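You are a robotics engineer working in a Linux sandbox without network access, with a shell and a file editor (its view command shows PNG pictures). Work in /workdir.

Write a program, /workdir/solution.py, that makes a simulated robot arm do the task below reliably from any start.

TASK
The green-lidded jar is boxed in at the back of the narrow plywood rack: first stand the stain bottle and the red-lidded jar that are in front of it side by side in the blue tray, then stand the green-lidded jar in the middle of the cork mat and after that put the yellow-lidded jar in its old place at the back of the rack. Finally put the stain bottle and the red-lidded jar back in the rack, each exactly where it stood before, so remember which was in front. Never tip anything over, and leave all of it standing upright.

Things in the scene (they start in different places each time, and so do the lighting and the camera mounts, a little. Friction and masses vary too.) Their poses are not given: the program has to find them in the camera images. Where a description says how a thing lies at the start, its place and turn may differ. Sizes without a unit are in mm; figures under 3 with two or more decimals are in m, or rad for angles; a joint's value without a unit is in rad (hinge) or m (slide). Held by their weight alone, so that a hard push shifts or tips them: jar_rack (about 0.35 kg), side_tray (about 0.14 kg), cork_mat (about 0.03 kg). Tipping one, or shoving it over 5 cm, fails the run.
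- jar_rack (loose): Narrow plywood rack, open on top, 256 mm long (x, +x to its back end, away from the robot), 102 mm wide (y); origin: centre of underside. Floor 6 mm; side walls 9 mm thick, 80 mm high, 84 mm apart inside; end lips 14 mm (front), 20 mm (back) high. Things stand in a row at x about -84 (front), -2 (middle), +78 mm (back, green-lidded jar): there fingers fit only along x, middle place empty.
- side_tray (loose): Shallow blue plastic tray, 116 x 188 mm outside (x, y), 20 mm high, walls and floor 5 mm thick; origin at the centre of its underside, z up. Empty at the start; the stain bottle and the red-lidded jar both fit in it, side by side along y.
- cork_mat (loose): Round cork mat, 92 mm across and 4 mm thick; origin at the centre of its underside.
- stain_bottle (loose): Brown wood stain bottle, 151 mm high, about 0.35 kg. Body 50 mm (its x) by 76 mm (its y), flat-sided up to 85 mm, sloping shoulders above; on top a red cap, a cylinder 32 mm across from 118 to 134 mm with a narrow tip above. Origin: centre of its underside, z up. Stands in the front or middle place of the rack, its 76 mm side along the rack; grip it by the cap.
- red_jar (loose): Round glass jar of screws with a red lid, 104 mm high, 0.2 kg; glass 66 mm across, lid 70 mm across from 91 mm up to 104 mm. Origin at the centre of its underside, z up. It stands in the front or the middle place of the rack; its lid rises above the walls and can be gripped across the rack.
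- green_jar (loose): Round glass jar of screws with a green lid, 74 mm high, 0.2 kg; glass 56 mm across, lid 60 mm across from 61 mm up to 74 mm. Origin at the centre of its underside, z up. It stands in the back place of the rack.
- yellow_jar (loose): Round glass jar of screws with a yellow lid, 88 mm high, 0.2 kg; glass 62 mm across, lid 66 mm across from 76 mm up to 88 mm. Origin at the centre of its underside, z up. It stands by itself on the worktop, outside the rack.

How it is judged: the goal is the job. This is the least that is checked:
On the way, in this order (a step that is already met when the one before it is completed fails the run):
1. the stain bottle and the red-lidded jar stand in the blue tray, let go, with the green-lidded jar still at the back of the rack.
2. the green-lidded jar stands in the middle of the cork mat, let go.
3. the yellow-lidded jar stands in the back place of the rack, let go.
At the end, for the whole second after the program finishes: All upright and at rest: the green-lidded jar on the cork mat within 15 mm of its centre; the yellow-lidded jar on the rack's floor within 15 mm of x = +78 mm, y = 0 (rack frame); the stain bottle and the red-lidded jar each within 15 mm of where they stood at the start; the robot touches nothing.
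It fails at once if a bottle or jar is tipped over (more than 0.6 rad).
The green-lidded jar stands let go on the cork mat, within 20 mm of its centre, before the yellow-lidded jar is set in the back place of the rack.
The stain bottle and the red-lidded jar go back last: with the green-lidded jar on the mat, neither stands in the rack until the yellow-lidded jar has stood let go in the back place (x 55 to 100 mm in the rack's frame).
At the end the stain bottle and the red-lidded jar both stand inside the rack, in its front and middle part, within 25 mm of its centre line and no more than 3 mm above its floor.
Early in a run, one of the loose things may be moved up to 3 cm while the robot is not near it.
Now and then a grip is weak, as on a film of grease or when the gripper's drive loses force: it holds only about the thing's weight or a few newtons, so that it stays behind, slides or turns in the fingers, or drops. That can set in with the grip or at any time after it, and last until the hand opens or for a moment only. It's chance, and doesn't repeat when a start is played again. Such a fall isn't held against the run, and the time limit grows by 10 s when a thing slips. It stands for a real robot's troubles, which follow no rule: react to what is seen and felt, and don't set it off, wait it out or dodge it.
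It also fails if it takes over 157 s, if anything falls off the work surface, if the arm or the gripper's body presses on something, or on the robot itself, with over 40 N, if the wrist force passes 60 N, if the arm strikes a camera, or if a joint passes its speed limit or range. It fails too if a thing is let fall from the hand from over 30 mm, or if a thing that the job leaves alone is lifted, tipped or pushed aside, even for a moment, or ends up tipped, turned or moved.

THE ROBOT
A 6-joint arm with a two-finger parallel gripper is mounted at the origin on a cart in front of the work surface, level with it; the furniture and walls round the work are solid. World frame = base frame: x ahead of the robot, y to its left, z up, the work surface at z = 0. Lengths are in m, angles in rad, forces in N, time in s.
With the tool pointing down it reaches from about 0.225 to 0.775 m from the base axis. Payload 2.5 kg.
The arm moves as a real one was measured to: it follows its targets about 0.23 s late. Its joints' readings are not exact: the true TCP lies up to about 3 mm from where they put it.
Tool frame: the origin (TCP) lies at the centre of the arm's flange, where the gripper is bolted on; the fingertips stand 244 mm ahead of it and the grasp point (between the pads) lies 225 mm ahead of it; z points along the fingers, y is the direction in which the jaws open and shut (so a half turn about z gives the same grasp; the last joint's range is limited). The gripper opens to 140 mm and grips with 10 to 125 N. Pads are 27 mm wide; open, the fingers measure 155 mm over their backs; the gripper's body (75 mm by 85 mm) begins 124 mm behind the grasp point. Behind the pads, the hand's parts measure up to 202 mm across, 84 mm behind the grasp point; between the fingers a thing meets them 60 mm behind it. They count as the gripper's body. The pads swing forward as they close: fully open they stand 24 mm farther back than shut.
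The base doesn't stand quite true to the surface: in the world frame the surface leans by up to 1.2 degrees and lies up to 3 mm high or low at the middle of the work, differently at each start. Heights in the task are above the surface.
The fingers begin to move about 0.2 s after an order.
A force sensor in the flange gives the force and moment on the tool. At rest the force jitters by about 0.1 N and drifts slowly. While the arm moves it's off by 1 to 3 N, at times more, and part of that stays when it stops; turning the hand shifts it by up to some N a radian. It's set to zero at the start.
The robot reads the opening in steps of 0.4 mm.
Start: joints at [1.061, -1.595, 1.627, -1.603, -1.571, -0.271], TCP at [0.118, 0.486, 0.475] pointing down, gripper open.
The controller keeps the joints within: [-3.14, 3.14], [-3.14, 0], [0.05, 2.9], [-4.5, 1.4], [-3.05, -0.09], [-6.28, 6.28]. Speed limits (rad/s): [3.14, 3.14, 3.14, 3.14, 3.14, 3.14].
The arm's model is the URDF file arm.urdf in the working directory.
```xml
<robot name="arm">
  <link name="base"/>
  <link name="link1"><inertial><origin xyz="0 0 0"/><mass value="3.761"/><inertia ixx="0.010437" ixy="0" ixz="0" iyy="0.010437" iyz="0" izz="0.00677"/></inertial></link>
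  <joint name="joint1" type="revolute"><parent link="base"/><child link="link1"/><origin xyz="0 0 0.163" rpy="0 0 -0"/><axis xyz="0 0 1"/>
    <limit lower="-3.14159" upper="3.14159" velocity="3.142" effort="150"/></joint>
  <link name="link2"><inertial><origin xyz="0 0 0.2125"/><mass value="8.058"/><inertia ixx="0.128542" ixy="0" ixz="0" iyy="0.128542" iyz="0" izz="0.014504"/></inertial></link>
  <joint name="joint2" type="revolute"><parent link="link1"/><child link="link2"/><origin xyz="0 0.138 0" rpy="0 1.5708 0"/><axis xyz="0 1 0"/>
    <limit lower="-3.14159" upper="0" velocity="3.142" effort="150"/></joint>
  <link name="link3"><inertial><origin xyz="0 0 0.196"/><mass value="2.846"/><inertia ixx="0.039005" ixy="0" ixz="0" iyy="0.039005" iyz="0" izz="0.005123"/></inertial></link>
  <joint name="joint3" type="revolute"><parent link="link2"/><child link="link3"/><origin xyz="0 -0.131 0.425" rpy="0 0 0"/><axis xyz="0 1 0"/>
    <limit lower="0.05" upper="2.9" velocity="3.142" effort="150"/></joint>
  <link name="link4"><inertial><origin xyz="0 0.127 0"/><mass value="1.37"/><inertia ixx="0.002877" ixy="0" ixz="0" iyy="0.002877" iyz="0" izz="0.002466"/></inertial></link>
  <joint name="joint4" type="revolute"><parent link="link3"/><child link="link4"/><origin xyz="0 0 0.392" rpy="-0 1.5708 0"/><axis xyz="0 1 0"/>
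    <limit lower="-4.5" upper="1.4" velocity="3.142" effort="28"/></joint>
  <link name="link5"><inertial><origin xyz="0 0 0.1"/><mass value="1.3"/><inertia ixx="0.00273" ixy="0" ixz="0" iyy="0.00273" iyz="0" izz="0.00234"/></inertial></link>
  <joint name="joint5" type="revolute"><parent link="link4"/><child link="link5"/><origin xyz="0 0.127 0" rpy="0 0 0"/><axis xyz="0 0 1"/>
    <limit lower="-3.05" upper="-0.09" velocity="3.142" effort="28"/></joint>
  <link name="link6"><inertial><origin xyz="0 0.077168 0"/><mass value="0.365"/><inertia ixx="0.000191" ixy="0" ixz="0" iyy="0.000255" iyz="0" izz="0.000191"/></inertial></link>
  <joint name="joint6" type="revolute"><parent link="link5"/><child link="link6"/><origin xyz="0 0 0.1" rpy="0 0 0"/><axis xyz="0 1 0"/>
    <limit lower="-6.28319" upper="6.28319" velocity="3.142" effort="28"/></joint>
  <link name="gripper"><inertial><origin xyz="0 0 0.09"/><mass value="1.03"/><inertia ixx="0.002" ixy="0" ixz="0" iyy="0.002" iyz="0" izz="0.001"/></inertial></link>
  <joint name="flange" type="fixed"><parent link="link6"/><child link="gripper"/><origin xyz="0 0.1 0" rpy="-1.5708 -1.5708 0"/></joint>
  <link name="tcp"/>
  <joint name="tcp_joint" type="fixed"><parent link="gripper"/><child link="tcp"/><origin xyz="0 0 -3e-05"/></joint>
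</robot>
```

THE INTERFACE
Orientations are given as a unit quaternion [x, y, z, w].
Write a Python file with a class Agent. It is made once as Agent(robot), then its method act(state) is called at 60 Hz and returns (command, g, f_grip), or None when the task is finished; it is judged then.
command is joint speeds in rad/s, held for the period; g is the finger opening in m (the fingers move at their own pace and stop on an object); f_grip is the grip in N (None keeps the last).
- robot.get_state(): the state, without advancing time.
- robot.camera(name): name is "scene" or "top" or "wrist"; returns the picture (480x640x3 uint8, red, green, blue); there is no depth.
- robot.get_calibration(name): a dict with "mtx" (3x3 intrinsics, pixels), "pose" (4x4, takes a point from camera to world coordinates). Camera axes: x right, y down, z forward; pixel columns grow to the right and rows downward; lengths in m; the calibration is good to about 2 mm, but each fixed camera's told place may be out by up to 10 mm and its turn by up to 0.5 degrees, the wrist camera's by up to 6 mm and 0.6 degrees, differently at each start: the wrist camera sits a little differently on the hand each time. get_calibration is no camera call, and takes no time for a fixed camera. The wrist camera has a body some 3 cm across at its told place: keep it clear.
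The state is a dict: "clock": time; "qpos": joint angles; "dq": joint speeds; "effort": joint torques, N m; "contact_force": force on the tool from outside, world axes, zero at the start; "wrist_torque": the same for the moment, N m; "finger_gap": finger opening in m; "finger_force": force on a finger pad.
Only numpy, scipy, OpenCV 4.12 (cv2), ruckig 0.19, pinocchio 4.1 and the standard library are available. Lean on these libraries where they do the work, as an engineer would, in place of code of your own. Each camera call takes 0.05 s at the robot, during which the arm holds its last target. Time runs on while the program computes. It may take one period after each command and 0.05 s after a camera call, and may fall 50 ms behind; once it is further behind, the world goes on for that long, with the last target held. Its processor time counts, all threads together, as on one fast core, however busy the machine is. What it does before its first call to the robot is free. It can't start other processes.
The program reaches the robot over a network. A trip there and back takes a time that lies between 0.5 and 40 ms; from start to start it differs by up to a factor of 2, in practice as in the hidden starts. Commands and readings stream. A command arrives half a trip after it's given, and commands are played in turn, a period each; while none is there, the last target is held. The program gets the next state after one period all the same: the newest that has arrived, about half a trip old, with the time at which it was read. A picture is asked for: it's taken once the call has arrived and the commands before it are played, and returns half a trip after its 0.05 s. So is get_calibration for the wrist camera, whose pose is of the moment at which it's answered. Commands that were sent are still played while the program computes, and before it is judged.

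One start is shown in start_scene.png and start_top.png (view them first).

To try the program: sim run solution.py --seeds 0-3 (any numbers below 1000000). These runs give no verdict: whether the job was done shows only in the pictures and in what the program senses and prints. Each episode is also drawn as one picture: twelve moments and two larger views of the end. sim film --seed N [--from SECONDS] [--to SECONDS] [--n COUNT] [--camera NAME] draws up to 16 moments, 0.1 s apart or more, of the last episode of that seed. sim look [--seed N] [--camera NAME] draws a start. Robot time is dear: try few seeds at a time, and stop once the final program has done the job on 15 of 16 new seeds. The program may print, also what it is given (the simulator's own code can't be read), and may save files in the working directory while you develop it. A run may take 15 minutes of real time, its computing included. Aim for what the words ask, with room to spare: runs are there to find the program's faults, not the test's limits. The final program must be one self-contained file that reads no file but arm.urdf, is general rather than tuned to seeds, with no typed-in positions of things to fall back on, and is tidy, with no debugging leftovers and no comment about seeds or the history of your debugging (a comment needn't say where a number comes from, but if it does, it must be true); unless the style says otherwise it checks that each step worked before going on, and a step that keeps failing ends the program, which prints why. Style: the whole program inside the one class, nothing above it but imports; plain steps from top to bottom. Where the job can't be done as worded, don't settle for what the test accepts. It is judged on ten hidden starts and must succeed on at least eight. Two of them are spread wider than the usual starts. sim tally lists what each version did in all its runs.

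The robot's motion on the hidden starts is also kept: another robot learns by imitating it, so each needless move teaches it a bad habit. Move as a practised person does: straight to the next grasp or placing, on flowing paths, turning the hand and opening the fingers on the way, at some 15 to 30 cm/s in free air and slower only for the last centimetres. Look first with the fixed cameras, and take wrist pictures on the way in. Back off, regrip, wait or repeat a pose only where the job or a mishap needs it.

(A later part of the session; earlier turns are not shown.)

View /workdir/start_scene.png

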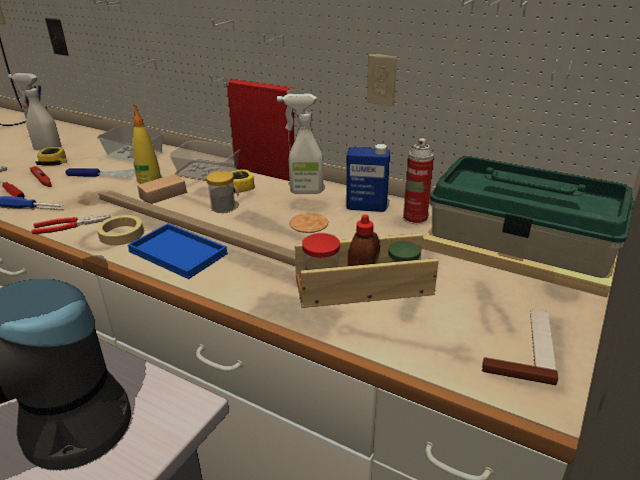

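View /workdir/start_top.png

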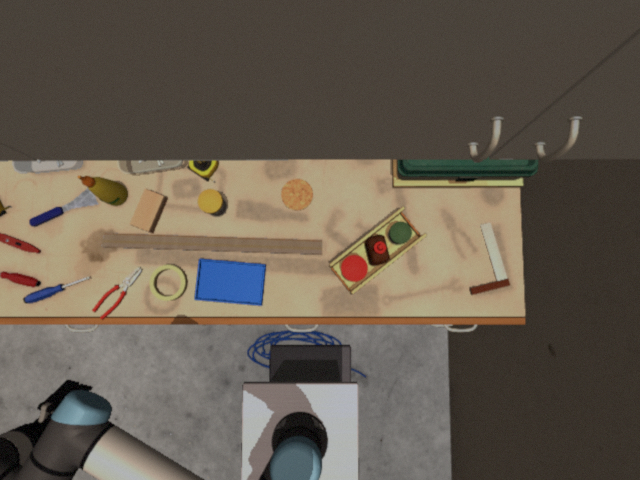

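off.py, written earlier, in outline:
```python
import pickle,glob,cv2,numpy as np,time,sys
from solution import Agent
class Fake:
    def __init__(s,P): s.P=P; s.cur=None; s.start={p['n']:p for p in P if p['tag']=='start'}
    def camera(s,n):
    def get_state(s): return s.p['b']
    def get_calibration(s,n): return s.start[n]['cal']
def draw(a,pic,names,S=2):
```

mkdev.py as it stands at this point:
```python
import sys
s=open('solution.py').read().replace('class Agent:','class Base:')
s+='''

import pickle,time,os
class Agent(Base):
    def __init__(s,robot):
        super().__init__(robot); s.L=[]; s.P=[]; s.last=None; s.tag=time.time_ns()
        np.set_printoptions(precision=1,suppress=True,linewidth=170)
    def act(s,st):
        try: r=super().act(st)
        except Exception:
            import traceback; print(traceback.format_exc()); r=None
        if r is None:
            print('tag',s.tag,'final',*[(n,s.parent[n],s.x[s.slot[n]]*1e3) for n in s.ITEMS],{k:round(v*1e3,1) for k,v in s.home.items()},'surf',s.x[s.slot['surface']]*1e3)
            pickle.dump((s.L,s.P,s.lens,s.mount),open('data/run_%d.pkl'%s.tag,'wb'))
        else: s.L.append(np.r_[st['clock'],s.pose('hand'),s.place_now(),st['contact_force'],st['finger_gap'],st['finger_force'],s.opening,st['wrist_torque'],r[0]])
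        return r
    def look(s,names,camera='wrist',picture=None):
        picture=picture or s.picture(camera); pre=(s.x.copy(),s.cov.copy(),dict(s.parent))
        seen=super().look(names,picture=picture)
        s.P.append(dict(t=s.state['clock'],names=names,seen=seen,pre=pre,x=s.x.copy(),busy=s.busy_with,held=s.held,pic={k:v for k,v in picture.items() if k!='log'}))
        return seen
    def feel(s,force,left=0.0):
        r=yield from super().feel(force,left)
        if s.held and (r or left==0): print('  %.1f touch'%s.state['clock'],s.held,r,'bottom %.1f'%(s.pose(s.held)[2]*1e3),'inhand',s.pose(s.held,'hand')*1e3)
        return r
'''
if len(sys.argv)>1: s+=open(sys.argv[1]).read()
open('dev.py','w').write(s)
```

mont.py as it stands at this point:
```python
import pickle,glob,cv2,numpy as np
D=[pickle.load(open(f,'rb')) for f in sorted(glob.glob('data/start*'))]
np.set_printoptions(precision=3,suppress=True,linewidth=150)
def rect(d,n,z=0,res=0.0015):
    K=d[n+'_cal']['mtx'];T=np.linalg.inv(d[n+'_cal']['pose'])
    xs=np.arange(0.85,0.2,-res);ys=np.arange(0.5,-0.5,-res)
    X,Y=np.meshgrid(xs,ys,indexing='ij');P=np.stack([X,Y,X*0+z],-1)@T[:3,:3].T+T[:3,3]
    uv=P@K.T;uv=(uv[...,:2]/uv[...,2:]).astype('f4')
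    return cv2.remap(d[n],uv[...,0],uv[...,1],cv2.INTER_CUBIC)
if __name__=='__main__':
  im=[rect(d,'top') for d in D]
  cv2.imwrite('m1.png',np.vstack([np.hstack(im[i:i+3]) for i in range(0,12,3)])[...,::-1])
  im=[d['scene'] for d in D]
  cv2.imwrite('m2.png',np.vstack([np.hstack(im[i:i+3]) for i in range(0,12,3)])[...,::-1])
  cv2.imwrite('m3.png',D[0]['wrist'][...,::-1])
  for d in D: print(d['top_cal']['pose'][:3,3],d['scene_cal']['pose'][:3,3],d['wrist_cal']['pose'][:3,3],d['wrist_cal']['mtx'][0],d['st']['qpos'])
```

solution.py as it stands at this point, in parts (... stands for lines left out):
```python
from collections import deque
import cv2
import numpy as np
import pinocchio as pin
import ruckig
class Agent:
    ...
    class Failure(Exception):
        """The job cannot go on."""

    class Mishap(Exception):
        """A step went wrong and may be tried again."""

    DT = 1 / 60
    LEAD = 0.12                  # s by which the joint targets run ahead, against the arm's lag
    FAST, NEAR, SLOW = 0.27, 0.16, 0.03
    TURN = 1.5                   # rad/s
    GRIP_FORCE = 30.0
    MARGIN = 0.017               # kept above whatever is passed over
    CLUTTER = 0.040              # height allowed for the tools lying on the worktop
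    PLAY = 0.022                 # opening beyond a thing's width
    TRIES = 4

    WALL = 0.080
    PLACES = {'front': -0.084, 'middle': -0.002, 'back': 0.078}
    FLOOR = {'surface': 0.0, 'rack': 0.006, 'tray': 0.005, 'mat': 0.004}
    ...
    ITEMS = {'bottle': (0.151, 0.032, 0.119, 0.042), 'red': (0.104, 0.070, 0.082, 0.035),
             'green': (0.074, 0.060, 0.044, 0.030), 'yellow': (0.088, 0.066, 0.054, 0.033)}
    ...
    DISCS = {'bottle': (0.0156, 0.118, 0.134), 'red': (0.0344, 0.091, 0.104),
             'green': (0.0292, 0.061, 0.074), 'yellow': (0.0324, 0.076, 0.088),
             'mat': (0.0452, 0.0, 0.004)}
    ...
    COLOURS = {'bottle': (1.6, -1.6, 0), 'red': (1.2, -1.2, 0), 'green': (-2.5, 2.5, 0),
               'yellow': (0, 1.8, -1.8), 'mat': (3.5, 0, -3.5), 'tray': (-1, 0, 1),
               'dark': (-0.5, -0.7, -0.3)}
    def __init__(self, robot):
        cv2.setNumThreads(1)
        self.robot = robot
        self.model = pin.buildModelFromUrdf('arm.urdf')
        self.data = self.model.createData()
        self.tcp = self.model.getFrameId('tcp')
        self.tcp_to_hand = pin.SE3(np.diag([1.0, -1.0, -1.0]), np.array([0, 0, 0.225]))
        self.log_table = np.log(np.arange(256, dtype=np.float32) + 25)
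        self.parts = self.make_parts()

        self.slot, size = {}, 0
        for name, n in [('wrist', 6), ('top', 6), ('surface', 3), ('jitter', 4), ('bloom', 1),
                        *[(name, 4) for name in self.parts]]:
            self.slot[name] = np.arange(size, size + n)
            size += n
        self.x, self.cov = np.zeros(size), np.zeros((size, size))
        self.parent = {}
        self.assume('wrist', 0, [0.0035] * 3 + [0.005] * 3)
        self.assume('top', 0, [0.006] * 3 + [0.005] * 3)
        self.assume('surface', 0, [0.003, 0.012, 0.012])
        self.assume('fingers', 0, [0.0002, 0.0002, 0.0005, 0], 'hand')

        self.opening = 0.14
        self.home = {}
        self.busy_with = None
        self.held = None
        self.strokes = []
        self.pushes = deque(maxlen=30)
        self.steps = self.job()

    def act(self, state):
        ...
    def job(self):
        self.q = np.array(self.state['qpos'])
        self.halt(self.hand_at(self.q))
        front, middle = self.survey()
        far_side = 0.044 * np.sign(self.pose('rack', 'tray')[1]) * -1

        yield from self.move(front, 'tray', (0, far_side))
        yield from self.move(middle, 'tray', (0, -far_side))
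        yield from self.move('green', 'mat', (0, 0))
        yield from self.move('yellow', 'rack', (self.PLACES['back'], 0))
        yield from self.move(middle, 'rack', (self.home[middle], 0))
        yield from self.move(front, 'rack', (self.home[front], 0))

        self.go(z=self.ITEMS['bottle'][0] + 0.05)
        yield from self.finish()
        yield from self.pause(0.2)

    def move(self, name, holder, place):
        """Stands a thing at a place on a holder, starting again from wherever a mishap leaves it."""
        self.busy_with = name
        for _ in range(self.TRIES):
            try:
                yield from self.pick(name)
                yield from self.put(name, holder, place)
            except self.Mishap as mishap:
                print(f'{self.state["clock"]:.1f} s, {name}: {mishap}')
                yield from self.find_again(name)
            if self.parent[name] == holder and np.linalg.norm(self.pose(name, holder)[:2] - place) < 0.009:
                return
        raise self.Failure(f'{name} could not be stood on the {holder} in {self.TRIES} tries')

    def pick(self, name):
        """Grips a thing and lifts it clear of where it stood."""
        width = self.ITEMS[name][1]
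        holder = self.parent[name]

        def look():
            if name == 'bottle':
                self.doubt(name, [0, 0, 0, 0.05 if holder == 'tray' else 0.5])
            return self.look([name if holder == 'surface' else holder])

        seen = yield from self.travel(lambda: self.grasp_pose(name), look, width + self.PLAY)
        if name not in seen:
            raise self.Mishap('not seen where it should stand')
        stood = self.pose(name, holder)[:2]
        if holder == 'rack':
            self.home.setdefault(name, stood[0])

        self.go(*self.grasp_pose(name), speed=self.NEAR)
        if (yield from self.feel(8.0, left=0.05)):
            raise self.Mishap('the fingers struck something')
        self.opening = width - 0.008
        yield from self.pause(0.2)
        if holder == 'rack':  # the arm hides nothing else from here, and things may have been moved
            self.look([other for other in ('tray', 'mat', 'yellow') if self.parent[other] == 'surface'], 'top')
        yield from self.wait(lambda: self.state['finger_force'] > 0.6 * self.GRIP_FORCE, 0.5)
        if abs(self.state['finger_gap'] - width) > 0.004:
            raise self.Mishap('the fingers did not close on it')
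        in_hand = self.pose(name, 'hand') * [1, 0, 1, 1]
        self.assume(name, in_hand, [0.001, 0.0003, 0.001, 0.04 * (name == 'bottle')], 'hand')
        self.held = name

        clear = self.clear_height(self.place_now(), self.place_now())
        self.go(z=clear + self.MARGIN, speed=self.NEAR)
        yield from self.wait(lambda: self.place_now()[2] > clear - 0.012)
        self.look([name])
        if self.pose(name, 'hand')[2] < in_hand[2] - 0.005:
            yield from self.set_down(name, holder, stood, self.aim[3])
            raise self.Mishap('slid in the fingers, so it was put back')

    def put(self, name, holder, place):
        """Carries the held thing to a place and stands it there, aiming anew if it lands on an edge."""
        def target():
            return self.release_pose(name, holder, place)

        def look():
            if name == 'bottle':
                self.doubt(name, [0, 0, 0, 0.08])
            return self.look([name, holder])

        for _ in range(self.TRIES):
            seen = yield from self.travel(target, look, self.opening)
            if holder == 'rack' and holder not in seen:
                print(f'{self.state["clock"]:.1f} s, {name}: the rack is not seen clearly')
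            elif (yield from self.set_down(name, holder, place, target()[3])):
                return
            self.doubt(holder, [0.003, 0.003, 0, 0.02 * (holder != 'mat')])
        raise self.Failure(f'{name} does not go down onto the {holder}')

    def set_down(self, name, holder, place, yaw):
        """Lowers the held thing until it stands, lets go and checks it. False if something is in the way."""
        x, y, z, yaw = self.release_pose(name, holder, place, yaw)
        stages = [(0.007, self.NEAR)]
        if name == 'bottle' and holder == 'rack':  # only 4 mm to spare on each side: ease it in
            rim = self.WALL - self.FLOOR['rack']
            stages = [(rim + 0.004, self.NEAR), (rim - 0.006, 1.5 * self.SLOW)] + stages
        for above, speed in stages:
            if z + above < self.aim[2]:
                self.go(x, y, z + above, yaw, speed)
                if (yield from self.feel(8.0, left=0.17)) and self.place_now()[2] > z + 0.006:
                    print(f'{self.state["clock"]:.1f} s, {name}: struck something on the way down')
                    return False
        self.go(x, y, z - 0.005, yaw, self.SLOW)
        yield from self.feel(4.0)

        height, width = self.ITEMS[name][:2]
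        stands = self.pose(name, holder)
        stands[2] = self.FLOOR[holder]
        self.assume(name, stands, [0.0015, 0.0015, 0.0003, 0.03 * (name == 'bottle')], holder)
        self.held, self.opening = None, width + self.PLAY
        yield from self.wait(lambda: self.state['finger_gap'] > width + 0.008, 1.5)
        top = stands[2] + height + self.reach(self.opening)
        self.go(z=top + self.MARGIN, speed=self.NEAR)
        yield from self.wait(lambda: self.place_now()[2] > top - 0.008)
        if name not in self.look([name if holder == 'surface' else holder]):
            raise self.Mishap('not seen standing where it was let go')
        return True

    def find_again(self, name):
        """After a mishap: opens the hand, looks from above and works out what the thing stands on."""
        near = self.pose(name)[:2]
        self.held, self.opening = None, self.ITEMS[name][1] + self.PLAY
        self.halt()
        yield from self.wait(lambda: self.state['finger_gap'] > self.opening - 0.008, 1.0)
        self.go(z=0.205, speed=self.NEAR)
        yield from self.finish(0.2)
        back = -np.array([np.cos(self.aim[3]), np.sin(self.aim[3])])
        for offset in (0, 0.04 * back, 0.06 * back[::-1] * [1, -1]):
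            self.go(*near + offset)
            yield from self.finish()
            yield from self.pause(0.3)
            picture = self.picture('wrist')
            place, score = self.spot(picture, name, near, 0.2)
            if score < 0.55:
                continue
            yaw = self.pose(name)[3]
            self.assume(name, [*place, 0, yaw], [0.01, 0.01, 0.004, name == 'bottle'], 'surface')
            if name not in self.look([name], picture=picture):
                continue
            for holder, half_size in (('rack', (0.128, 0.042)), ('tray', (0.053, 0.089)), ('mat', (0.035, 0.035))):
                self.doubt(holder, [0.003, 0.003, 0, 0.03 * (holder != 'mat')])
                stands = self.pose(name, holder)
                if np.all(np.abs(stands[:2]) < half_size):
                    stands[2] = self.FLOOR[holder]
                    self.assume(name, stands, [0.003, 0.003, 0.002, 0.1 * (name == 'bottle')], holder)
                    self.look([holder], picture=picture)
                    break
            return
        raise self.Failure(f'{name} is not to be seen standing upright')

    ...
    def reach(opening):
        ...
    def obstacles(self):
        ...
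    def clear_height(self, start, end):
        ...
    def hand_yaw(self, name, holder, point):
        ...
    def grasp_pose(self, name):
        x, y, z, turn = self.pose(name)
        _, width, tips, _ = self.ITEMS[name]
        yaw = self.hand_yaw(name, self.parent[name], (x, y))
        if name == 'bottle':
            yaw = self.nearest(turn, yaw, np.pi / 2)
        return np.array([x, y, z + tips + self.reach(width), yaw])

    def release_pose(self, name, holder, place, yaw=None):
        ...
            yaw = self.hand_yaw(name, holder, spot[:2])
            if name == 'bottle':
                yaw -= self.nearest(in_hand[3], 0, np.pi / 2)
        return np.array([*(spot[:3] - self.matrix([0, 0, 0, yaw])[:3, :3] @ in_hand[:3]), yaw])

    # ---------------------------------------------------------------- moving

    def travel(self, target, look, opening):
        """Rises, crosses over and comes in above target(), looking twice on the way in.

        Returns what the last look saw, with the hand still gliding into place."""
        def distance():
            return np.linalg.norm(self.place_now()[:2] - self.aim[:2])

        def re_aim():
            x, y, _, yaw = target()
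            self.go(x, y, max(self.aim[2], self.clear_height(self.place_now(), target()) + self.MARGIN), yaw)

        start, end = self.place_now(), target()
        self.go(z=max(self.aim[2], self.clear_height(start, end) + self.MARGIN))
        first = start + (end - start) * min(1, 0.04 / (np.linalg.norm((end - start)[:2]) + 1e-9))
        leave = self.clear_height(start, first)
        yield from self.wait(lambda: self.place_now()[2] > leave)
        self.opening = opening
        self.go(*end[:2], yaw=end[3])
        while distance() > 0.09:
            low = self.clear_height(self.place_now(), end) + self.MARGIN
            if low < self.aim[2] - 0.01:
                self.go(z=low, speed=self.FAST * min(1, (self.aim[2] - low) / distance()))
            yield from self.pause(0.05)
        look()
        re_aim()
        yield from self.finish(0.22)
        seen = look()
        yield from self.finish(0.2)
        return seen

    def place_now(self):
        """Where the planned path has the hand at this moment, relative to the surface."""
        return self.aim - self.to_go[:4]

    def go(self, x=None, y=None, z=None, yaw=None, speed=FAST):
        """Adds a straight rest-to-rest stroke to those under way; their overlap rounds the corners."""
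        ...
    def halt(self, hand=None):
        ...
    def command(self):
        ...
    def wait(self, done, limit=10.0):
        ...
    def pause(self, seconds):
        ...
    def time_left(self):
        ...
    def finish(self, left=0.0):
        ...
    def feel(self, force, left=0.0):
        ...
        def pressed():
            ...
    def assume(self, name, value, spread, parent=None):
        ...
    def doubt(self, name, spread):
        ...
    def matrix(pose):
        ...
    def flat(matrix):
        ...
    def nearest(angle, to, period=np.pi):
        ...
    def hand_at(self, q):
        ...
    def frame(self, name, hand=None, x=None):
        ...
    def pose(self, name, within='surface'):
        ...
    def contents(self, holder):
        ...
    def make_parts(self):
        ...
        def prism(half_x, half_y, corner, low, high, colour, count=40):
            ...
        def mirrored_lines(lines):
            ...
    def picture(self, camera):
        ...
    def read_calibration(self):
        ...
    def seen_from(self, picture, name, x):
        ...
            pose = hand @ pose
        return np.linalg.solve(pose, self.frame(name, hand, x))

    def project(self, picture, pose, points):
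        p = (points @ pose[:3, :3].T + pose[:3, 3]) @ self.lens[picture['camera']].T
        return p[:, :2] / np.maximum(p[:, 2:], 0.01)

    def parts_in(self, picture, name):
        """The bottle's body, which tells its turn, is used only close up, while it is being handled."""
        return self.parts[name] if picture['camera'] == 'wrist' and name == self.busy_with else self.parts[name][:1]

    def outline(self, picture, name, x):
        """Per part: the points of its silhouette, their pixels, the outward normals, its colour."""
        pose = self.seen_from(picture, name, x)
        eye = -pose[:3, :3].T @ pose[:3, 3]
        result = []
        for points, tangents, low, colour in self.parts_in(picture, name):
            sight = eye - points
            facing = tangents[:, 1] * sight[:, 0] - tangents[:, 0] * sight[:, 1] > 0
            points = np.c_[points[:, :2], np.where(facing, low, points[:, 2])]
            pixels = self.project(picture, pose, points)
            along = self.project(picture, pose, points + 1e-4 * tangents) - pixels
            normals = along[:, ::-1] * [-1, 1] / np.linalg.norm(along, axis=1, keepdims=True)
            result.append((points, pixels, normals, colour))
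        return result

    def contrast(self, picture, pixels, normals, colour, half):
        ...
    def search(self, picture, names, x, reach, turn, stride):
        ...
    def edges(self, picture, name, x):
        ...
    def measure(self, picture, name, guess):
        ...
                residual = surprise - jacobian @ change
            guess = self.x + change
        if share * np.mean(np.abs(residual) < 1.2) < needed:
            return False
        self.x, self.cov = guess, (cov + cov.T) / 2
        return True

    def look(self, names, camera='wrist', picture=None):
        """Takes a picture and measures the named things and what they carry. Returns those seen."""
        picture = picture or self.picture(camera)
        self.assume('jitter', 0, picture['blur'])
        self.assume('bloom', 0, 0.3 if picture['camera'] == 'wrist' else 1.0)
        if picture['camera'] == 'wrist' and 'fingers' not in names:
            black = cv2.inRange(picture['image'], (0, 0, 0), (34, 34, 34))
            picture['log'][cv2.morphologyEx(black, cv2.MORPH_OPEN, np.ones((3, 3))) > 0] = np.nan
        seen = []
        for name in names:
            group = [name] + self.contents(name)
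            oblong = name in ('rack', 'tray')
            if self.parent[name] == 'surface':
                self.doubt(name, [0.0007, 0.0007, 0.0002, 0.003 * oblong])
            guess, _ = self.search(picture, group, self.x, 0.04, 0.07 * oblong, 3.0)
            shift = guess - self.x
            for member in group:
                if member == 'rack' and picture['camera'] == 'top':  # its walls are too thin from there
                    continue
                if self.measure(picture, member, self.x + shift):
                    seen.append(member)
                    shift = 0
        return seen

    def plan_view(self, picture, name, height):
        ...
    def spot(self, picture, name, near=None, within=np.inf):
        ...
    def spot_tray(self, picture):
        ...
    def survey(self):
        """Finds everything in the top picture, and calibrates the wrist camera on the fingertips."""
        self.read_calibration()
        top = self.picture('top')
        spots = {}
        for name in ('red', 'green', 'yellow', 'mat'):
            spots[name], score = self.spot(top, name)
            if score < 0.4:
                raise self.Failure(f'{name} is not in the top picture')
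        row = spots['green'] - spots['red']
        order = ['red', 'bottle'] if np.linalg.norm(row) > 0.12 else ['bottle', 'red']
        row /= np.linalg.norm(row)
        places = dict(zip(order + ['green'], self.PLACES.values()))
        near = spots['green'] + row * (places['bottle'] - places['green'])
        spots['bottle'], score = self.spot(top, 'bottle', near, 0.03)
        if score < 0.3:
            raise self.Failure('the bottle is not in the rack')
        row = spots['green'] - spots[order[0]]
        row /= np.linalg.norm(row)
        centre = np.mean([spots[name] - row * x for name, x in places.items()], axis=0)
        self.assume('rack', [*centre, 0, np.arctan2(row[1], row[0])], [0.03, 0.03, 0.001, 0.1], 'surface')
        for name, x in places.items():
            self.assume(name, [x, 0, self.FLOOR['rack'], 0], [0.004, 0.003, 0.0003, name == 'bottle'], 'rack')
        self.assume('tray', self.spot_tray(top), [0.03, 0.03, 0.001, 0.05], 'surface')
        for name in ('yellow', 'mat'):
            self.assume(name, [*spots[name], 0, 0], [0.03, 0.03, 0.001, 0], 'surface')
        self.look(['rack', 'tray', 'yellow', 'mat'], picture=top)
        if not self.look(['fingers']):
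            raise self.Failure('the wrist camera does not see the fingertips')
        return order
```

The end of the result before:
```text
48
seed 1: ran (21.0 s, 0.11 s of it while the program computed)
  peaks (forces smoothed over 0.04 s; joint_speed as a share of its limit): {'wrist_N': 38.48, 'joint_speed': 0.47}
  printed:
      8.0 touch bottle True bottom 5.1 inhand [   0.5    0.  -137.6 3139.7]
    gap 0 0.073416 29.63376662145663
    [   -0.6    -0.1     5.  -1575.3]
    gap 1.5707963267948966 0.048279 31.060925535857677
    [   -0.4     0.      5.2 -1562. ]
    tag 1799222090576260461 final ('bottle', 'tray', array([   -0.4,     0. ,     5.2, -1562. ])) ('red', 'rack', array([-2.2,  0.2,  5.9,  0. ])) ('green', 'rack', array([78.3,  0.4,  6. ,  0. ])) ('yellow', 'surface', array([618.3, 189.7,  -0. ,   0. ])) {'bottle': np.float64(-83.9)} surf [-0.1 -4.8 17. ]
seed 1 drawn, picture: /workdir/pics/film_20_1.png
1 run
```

```bash
cd /workdir; cat > plot.py <<'E'
import pickle,glob,sys,numpy as np,cv2
def load(k=-1):
    fs=sorted(glob.glob('data/run_*'));f=[x for x in fs if str(k) in x][0] if abs(k)>1000 else fs[k]
    L,P,lens,mount=pickle.load(open(f,'rb'));return np.array(L),P,lens,mount
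if __name__=='__main__':
    L,P,_,_=load(int(sys.argv[1]));t0,t1=(float(x) for x in sys.argv[2:4]);L=L[(L[:,0]>=t0)&(L[:,0]<=t1)];t=L[:,0]
    d=np.maximum(t[4:]-t[:-4],1e-3);sp=np.r_[0,0,np.linalg.norm(L[4:,1:4]-L[:-4,1:4],axis=1)/d,0,0]
    rows=[('xy',L[:,1:3]),('z',L[:,[3,7]]),('yaw',np.unwrap(L[:,4:5],axis=0)),('speed',sp[:,None]),('F',L[:,9:12]),('gap',L[:,[12,14]]),('ff',L[:,13:14]),('cmd',L[:,18:24])]
    W,H=1800,140;im=np.full((H*len(rows),W,3),255,'u1');X=(t-t[0])/(t[-1]-t[0])*(W-1)
    for s in range(int(t[0])+1,int(t[-1])+1):
        x=int(np.interp(s,t,X));cv2.line(im,(x,0),(x,9999),(225,)*3);cv2.putText(im,str(s),(x,H*len(rows)-3),0,.35,(0,0,0))
    for i,(n,Y) in enumerate(rows):
        lo,hi=Y.min(),Y.max()+1e-9
        for j in range(Y.shape[1]): cv2.polylines(im,[np.c_[X,(i+1)*H-8-(Y[:,j]-lo)/(hi-lo)*(H-16)].astype('i4')],False,[(0,0,220),(0,150,0),(220,0,0),(0,150,200),(150,0,150),(0,0,0)][j])
        cv2.putText(im,'%s %.3f..%.3f'%(n,lo,hi),(3,i*H+14),0,.5,(0,0,0));cv2.line(im,(0,i*H),(W,i*H),(150,)*3)
    cv2.imwrite('m1.png',im)
E
python plot.py -1 0 14; python -c "
from plot import *
np.set_printoptions(precision=1,suppress=True,linewidth=150)
L=load()[0];m=(L[:,0]>7.85)&(L[:,0]<8.45);print(np.c_[L[m,0]*100,L[m,3]*1e3,L[m,7]*1e3,L[m,9:12],L[m,13]])"
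```

View /workdir/m1.png

```text
[[786.7 146.8 143.3   0.8   1.   -4.4  29.5]
 [788.3 146.3 142.8   1.1   0.9  -4.5  29.5]
 [790.  145.7 142.3   0.9   0.9  -4.2  29.5]
 [791.7 145.2 141.8   0.3   0.5  -4.   29.5]
 [793.3 144.7 141.3   1.    0.5  -3.9  29.5]
 [795.  144.2 140.8   1.7   0.7  -3.7  29.5]
 [796.7 143.7 140.3   1.8   0.7  -3.9  29.5]
 [798.3 143.2 139.8   1.2   0.7  -3.4  29.5]
 [800.  142.7 142.7  -0.7   1.7   5.6  30.7]
 [801.7 142.3 142.7  -4.4   3.7  26.7  32.1]
 [803.3 142.3 142.7  -8.    4.5  35.1  33. ]
 [805.  142.2 142.7 -10.3   4.9  41.7  33.7]
 [806.7 142.2 142.7 -11.2   5.3  44.3  33.9]
 [808.3 142.3 142.7 -10.7   4.7  41.9  33.7]
 [810.  142.3 142.7 -10.2   4.5  38.3  33.5]
 [811.7 142.4 142.7  -9.4   4.4  34.8  33.1]
 [813.3 142.4 142.7  -8.3   4.4  31.3  32.8]
 [815.  142.4 142.7  -7.6   4.1  28.3  32.5]
 [816.7 142.5 142.7  -6.7   3.9  25.2  32.3]
 [818.3 142.5 142.7  -5.8   3.6  22.5  32. ]
 [820.  142.5 142.7  -5.2   3.8  19.9  31.8]
 [821.7 142.5 142.7   0.1   2.3  -0.3   1.8]
 [823.3 142.3 142.7   1.1   1.5  -0.5   0. ]
 [825.  142.2 142.7   0.6   1.5  -0.2   0. ]
 [826.7 142.1 142.7   0.5   1.2  -0.3   0. ]
 [828.3 142.1 142.7   0.6   1.3   0.2   0. ]
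 [830.  142.1 142.8   0.7   1.1   0.4   0. ]
 [831.7 142.2 143.    0.6   0.9   0.2   0. ]
 [833.3 142.2 143.3   0.9   1.    0.3   0. ]
 [835.  142.3 143.7   0.7   0.9   0.1   0. ]
 [836.7 142.3 144.3   0.5   0.9   0.5   0. ]
 [838.3 142.4 145.1   0.8   1.1   0.3   0. ]
 [840.  142.6 146.1   1.1   1.1   0.    0. ]
 [841.7 142.8 147.3   0.9   1.2  -0.    0. ]
 [843.3 143.  148.8   1.    1.4  -0.8   0. ]]
```

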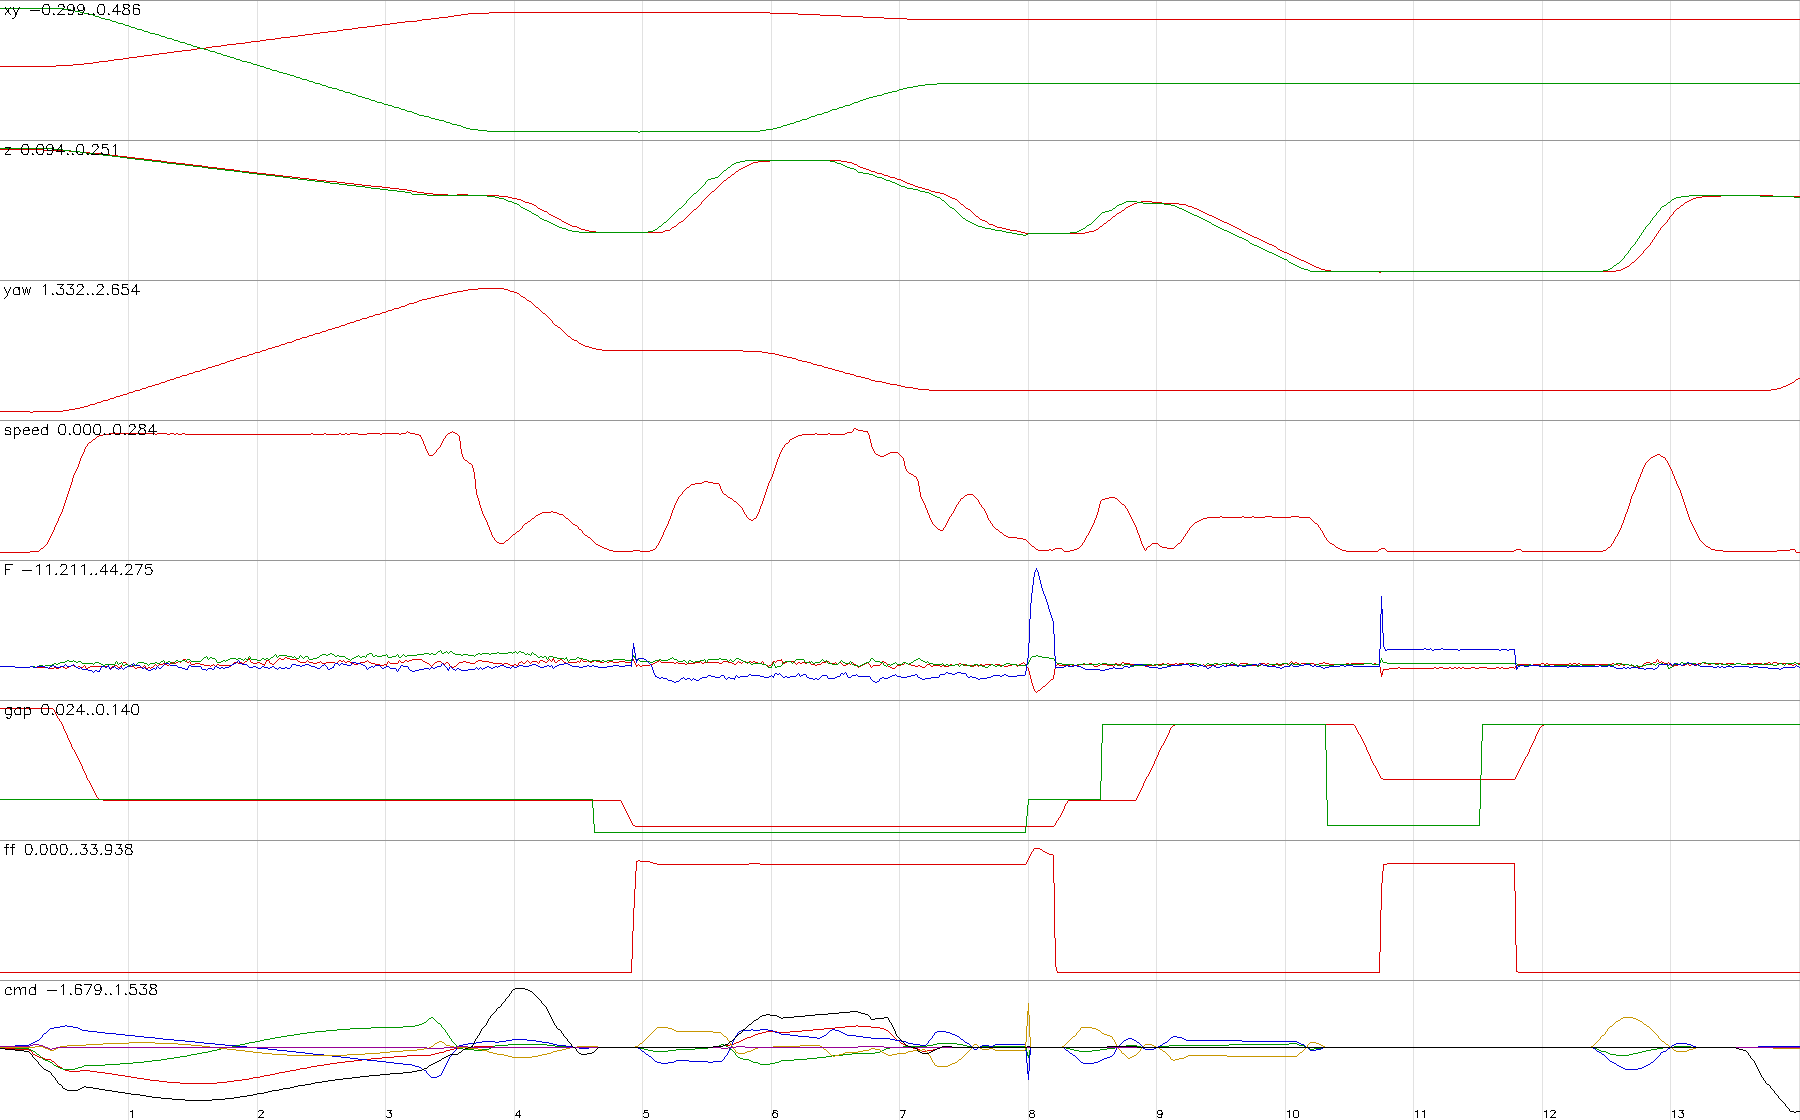

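```bash
cd /workdir; python - <<'E'
s=open('solution.py').read()
def rep(a,b):
    global s
    assert s.count(a)==1,(s.count(a),a)
    s=s.replace(a,b)
def span(a,b,new):
    global s
    i=s.index(a);j=s.index(b,i);s=s[:i]+new+s[j:]
rep("FAST, NEAR, SLOW = 0.27, 0.16, 0.03","FAST, NEAR, SLOW, TOUCH = 0.27, 0.17, 0.03, 0.011  # m/s")
rep("GRIP_FORCE = 30.0","GRIP_FORCE = 20.0")
rep("        self.busy_with = None\n","")
rep("        self.busy_with = name\n","")
span("        def look():\n            if name == 'bottle':\n                self.doubt(name, [0, 0, 0, 0.05","        if (yield from self.feel(8.0, left=0.05))","""        root = name if holder == 'surface' else holder
        if not (yield from self.travel(lambda: self.grasp_pose(name), [root], name, width + self.PLAY)):
            raise self.Mishap('not seen where it should stand')
        self.go(*self.grasp_pose(name), speed=self.NEAR)
        yield from self.pause(0.2)
        if name == 'bottle':
            self.doubt(name, [0, 0, 0, 0.15])
        self.look([root], body=name == 'bottle')
        stood = self.pose(name, holder)[:2]
        if holder == 'rack':
            self.home.setdefault(name, stood[0])
        self.go(*self.grasp_pose(name), speed=self.NEAR)
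""")
rep("        holder = self.parent[name]\n\n","        holder = self.parent[name]\n")
rep("        self.look([name])\n","        self.look([name], body=True)\n")
span("        def target():\n            return self.release_pose","            self.doubt(holder, [0.003","""        for _ in range(self.TRIES):
            seen = yield from self.travel(lambda: self.release_pose(name, holder, place),
                                          [name, holder], holder, self.opening)
            if not seen:
                raise self.Failure(f'the {holder} is not seen where it should be')
            if (yield from self.set_down(name, holder, place)):
                return
""")
span("    def set_down(","        height, width = self.ITEMS","""    def set_down(self, name, holder, place, yaw=None):
        \"\"\"Lowers the held thing until it stands, lets go and checks it. False if something is in the way.\"\"\"
        def lower(above, speed):
            self.go(*self.release_pose(name, holder, place, yaw) + [0, 0, above, 0], speed)

        stages = [(0.003, self.NEAR)]
        if name == 'bottle' and holder == 'rack':  # only 4 mm to spare on each side: ease it in
            rim = self.WALL - self.FLOOR['rack']
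            stages = [(rim + 0.005, self.NEAR), (rim - 0.005, self.SLOW)] + stages
        lower(*stages[0])
        yield from self.pause(0.2)
        if name == 'bottle':
            self.doubt(name, [0, 0, 0, 0.05])
        self.look([name] if holder == 'surface' else [name, holder], body=name == 'bottle')
        for stage in stages:
            lower(*stage)
            touched = yield from self.feel(7.0, left=0.08)
            if touched and self.pose(name, holder)[2] > self.FLOOR[holder] + 0.006:
                print(f'{self.state["clock"]:.1f} s, {name}: struck something on the way down')
                return False
        if not touched:
            lower(-0.004, self.TOUCH)
            yield from self.feel(3.0)

""")
rep("self.look([name], picture=picture):","self.look([name], picture=picture, body=True):")
rep("""            yaw = self.nearest(turn, yaw, np.pi / 2)
""","""            along_body = self.nearest(turn, yaw)
            yaw = along_body if abs(along_body - yaw) < 1.15 else self.nearest(turn, yaw, np.pi / 2)
""")
span("    def travel(","        def distance","""    def travel(self, target, names, needed, opening):
        \"\"\"Rises, crosses over and comes in above target(), looking at the named things on the way in.

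        Ends with the hand still gliding into place. Returns whether the needed thing was seen.\"\"\"
""")
rep("while distance() > 0.09:","while distance() > 0.11:")
span("        look()\n        re_aim()","    def place_now","""        seen = needed in self.look(names)
        re_aim()
        if not seen:
            yield from self.finish(0.05)
            seen = needed in self.look(names)
            re_aim()
        yield from self.finish(0.28)
        return seen

""")
span("    def parts_in","    def outline","""    def parts_in(self, picture, name):
        \"\"\"The bottle's body, which tells its turn, is used only in pictures from well above it.\"\"\"
        return self.parts[name] if picture['body'] else self.parts[name][:1]

""")
rep("def look(self, names, camera='wrist', picture=None):","def look(self, names, camera='wrist', picture=None, body=False):")
rep("        picture = picture or self.picture(camera)\n","        picture = dict(picture or self.picture(camera), body=body)\n")
rep("'mat'], picture=top)","'mat'], picture=top, body=True)")
rep("        if not self.look(['fingers']):","        self.doubt('bottle', [0, 0, 0, 0.1])\n        if not self.look(['fingers']):")
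rep("far_side = 0.044 * np.sign(self.pose('rack', 'tray')[1]) * -1","far_side = -0.044 * np.sign(self.pose('rack', 'tray')[1])")
open('solution.py','w').write(s)
s=open('mkdev.py').read()
s=s.replace("camera='wrist',picture=None):","camera='wrist',picture=None,body=False):").replace("picture=picture)","picture=picture,body=body)").replace("busy=s.busy_with","body=body")
open('mkdev.py','w').write(s)
E
cat > off3.py <<'E'
from off import *
sets=[[dict(n=n,tag='start',im=d[n],cal=d[n+'_cal'],b=d['st']) for n in('top','wrist')] for d in (pickle.load(open(f,'rb')) for f in sorted(glob.glob('data/start*')))]
ims=[]
for P in sets:
    r,a=make(P);o=a.survey();print(o,a.x[a.slot['bottle']]*1e3,a.x[a.slot['rack']]*1e3,a.x[a.slot['wrist']]*1e3)
    pic=dict(a.picture('top'),body=True);c=a.outline(pic,'bottle',a.x)[0][1].mean(0)*5;x,y=c.astype(int)
    ims.append(draw(a,pic,['bottle'],5)[y-120:y+120,x-120:x+120])
cv2.imwrite('m1.png',np.vstack([np.hstack(ims[:6]),np.hstack(ims[6:])])[...,::-1])
E
python off3.py
```

View /workdir/m1.png

```text
['bottle', 'red'] [ -83.6    0.6    6.  -485.9] [ 541.5 -316.7   -0.  -872. ] [-0.2 -0.5  3.  -0.   0.8  3.6]
['red', 'bottle'] [  -2.3    1.4    6.  -437. ] [  495.2  -365.7    -0.1 -1016.4] [-1.2 -3.7 -1.1  0.8 -1.2 -3.4]
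['bottle', 'red'] [ -83.7   -0.2    6.  -425.9] [ 511.7 -341.1   -0.  -729.5] [ 3.4 -2.3  0.9  0.7  2.4  3.2]
['red', 'bottle'] [  -2.3    0.3    6.  -516.8] [  467.1  -326.1    -0.1 -1020.6] [-1.5 -3.3  1.3  0.8  0.8  6.6]
['red', 'bottle'] [  -2.7    1.3    6.  -411.3] [ 466.  -181.5    0.  -985.2] [-1.6  4.2 -0.5 -2.7 -0.7 -2.7]
['red', 'bottle'] [  -2.    -1.1    6.  -366.1] [ 516.8 -343.4    0.  -958.7] [-1.7 -1.4  4.6  0.6 -0.3  4.3]
['bottle', 'red'] [ -82.    -0.6    6.  -413.6] [  475.8  -354.      0.  -1020. ] [-0.4  2.  -3.4 -1.3  1.2  6.4]
['red', 'bottle'] [  -2.9    0.1    6.  -467.7] [ 506.8 -215.2   -0.  -979.3] [ 1.  -0.7  2.   0.1  0.8  3.6]
['red', 'bottle'] [  -0.8    1.     6.  -442.9] [ 463.8 -315.1   -0.  -993.7] [ 3.3 -2.4 -3.1  0.   2.7  3.5]
['bottle', 'red'] [ -83.7   -1.1    6.  -509.4] [ 488.8 -254.3   -0.  -786.4] [-2.6  0.1  2.  -1.1 -1.1  0.3]
['red', 'bottle'] [  -2.    -0.4    6.  -373.6] [ 511.1 -268.1   -0.  -809.3] [ 1.5 -1.7  1.7  0.5 -0.4 -3.7]
['bottle', 'red'] [ -83.1   -0.1    6.  -385.2] [  545.8  -287.3     0.  -1060.5] [-2.4 -3.8 -2.1  1.  -1.3 -2.7]
```

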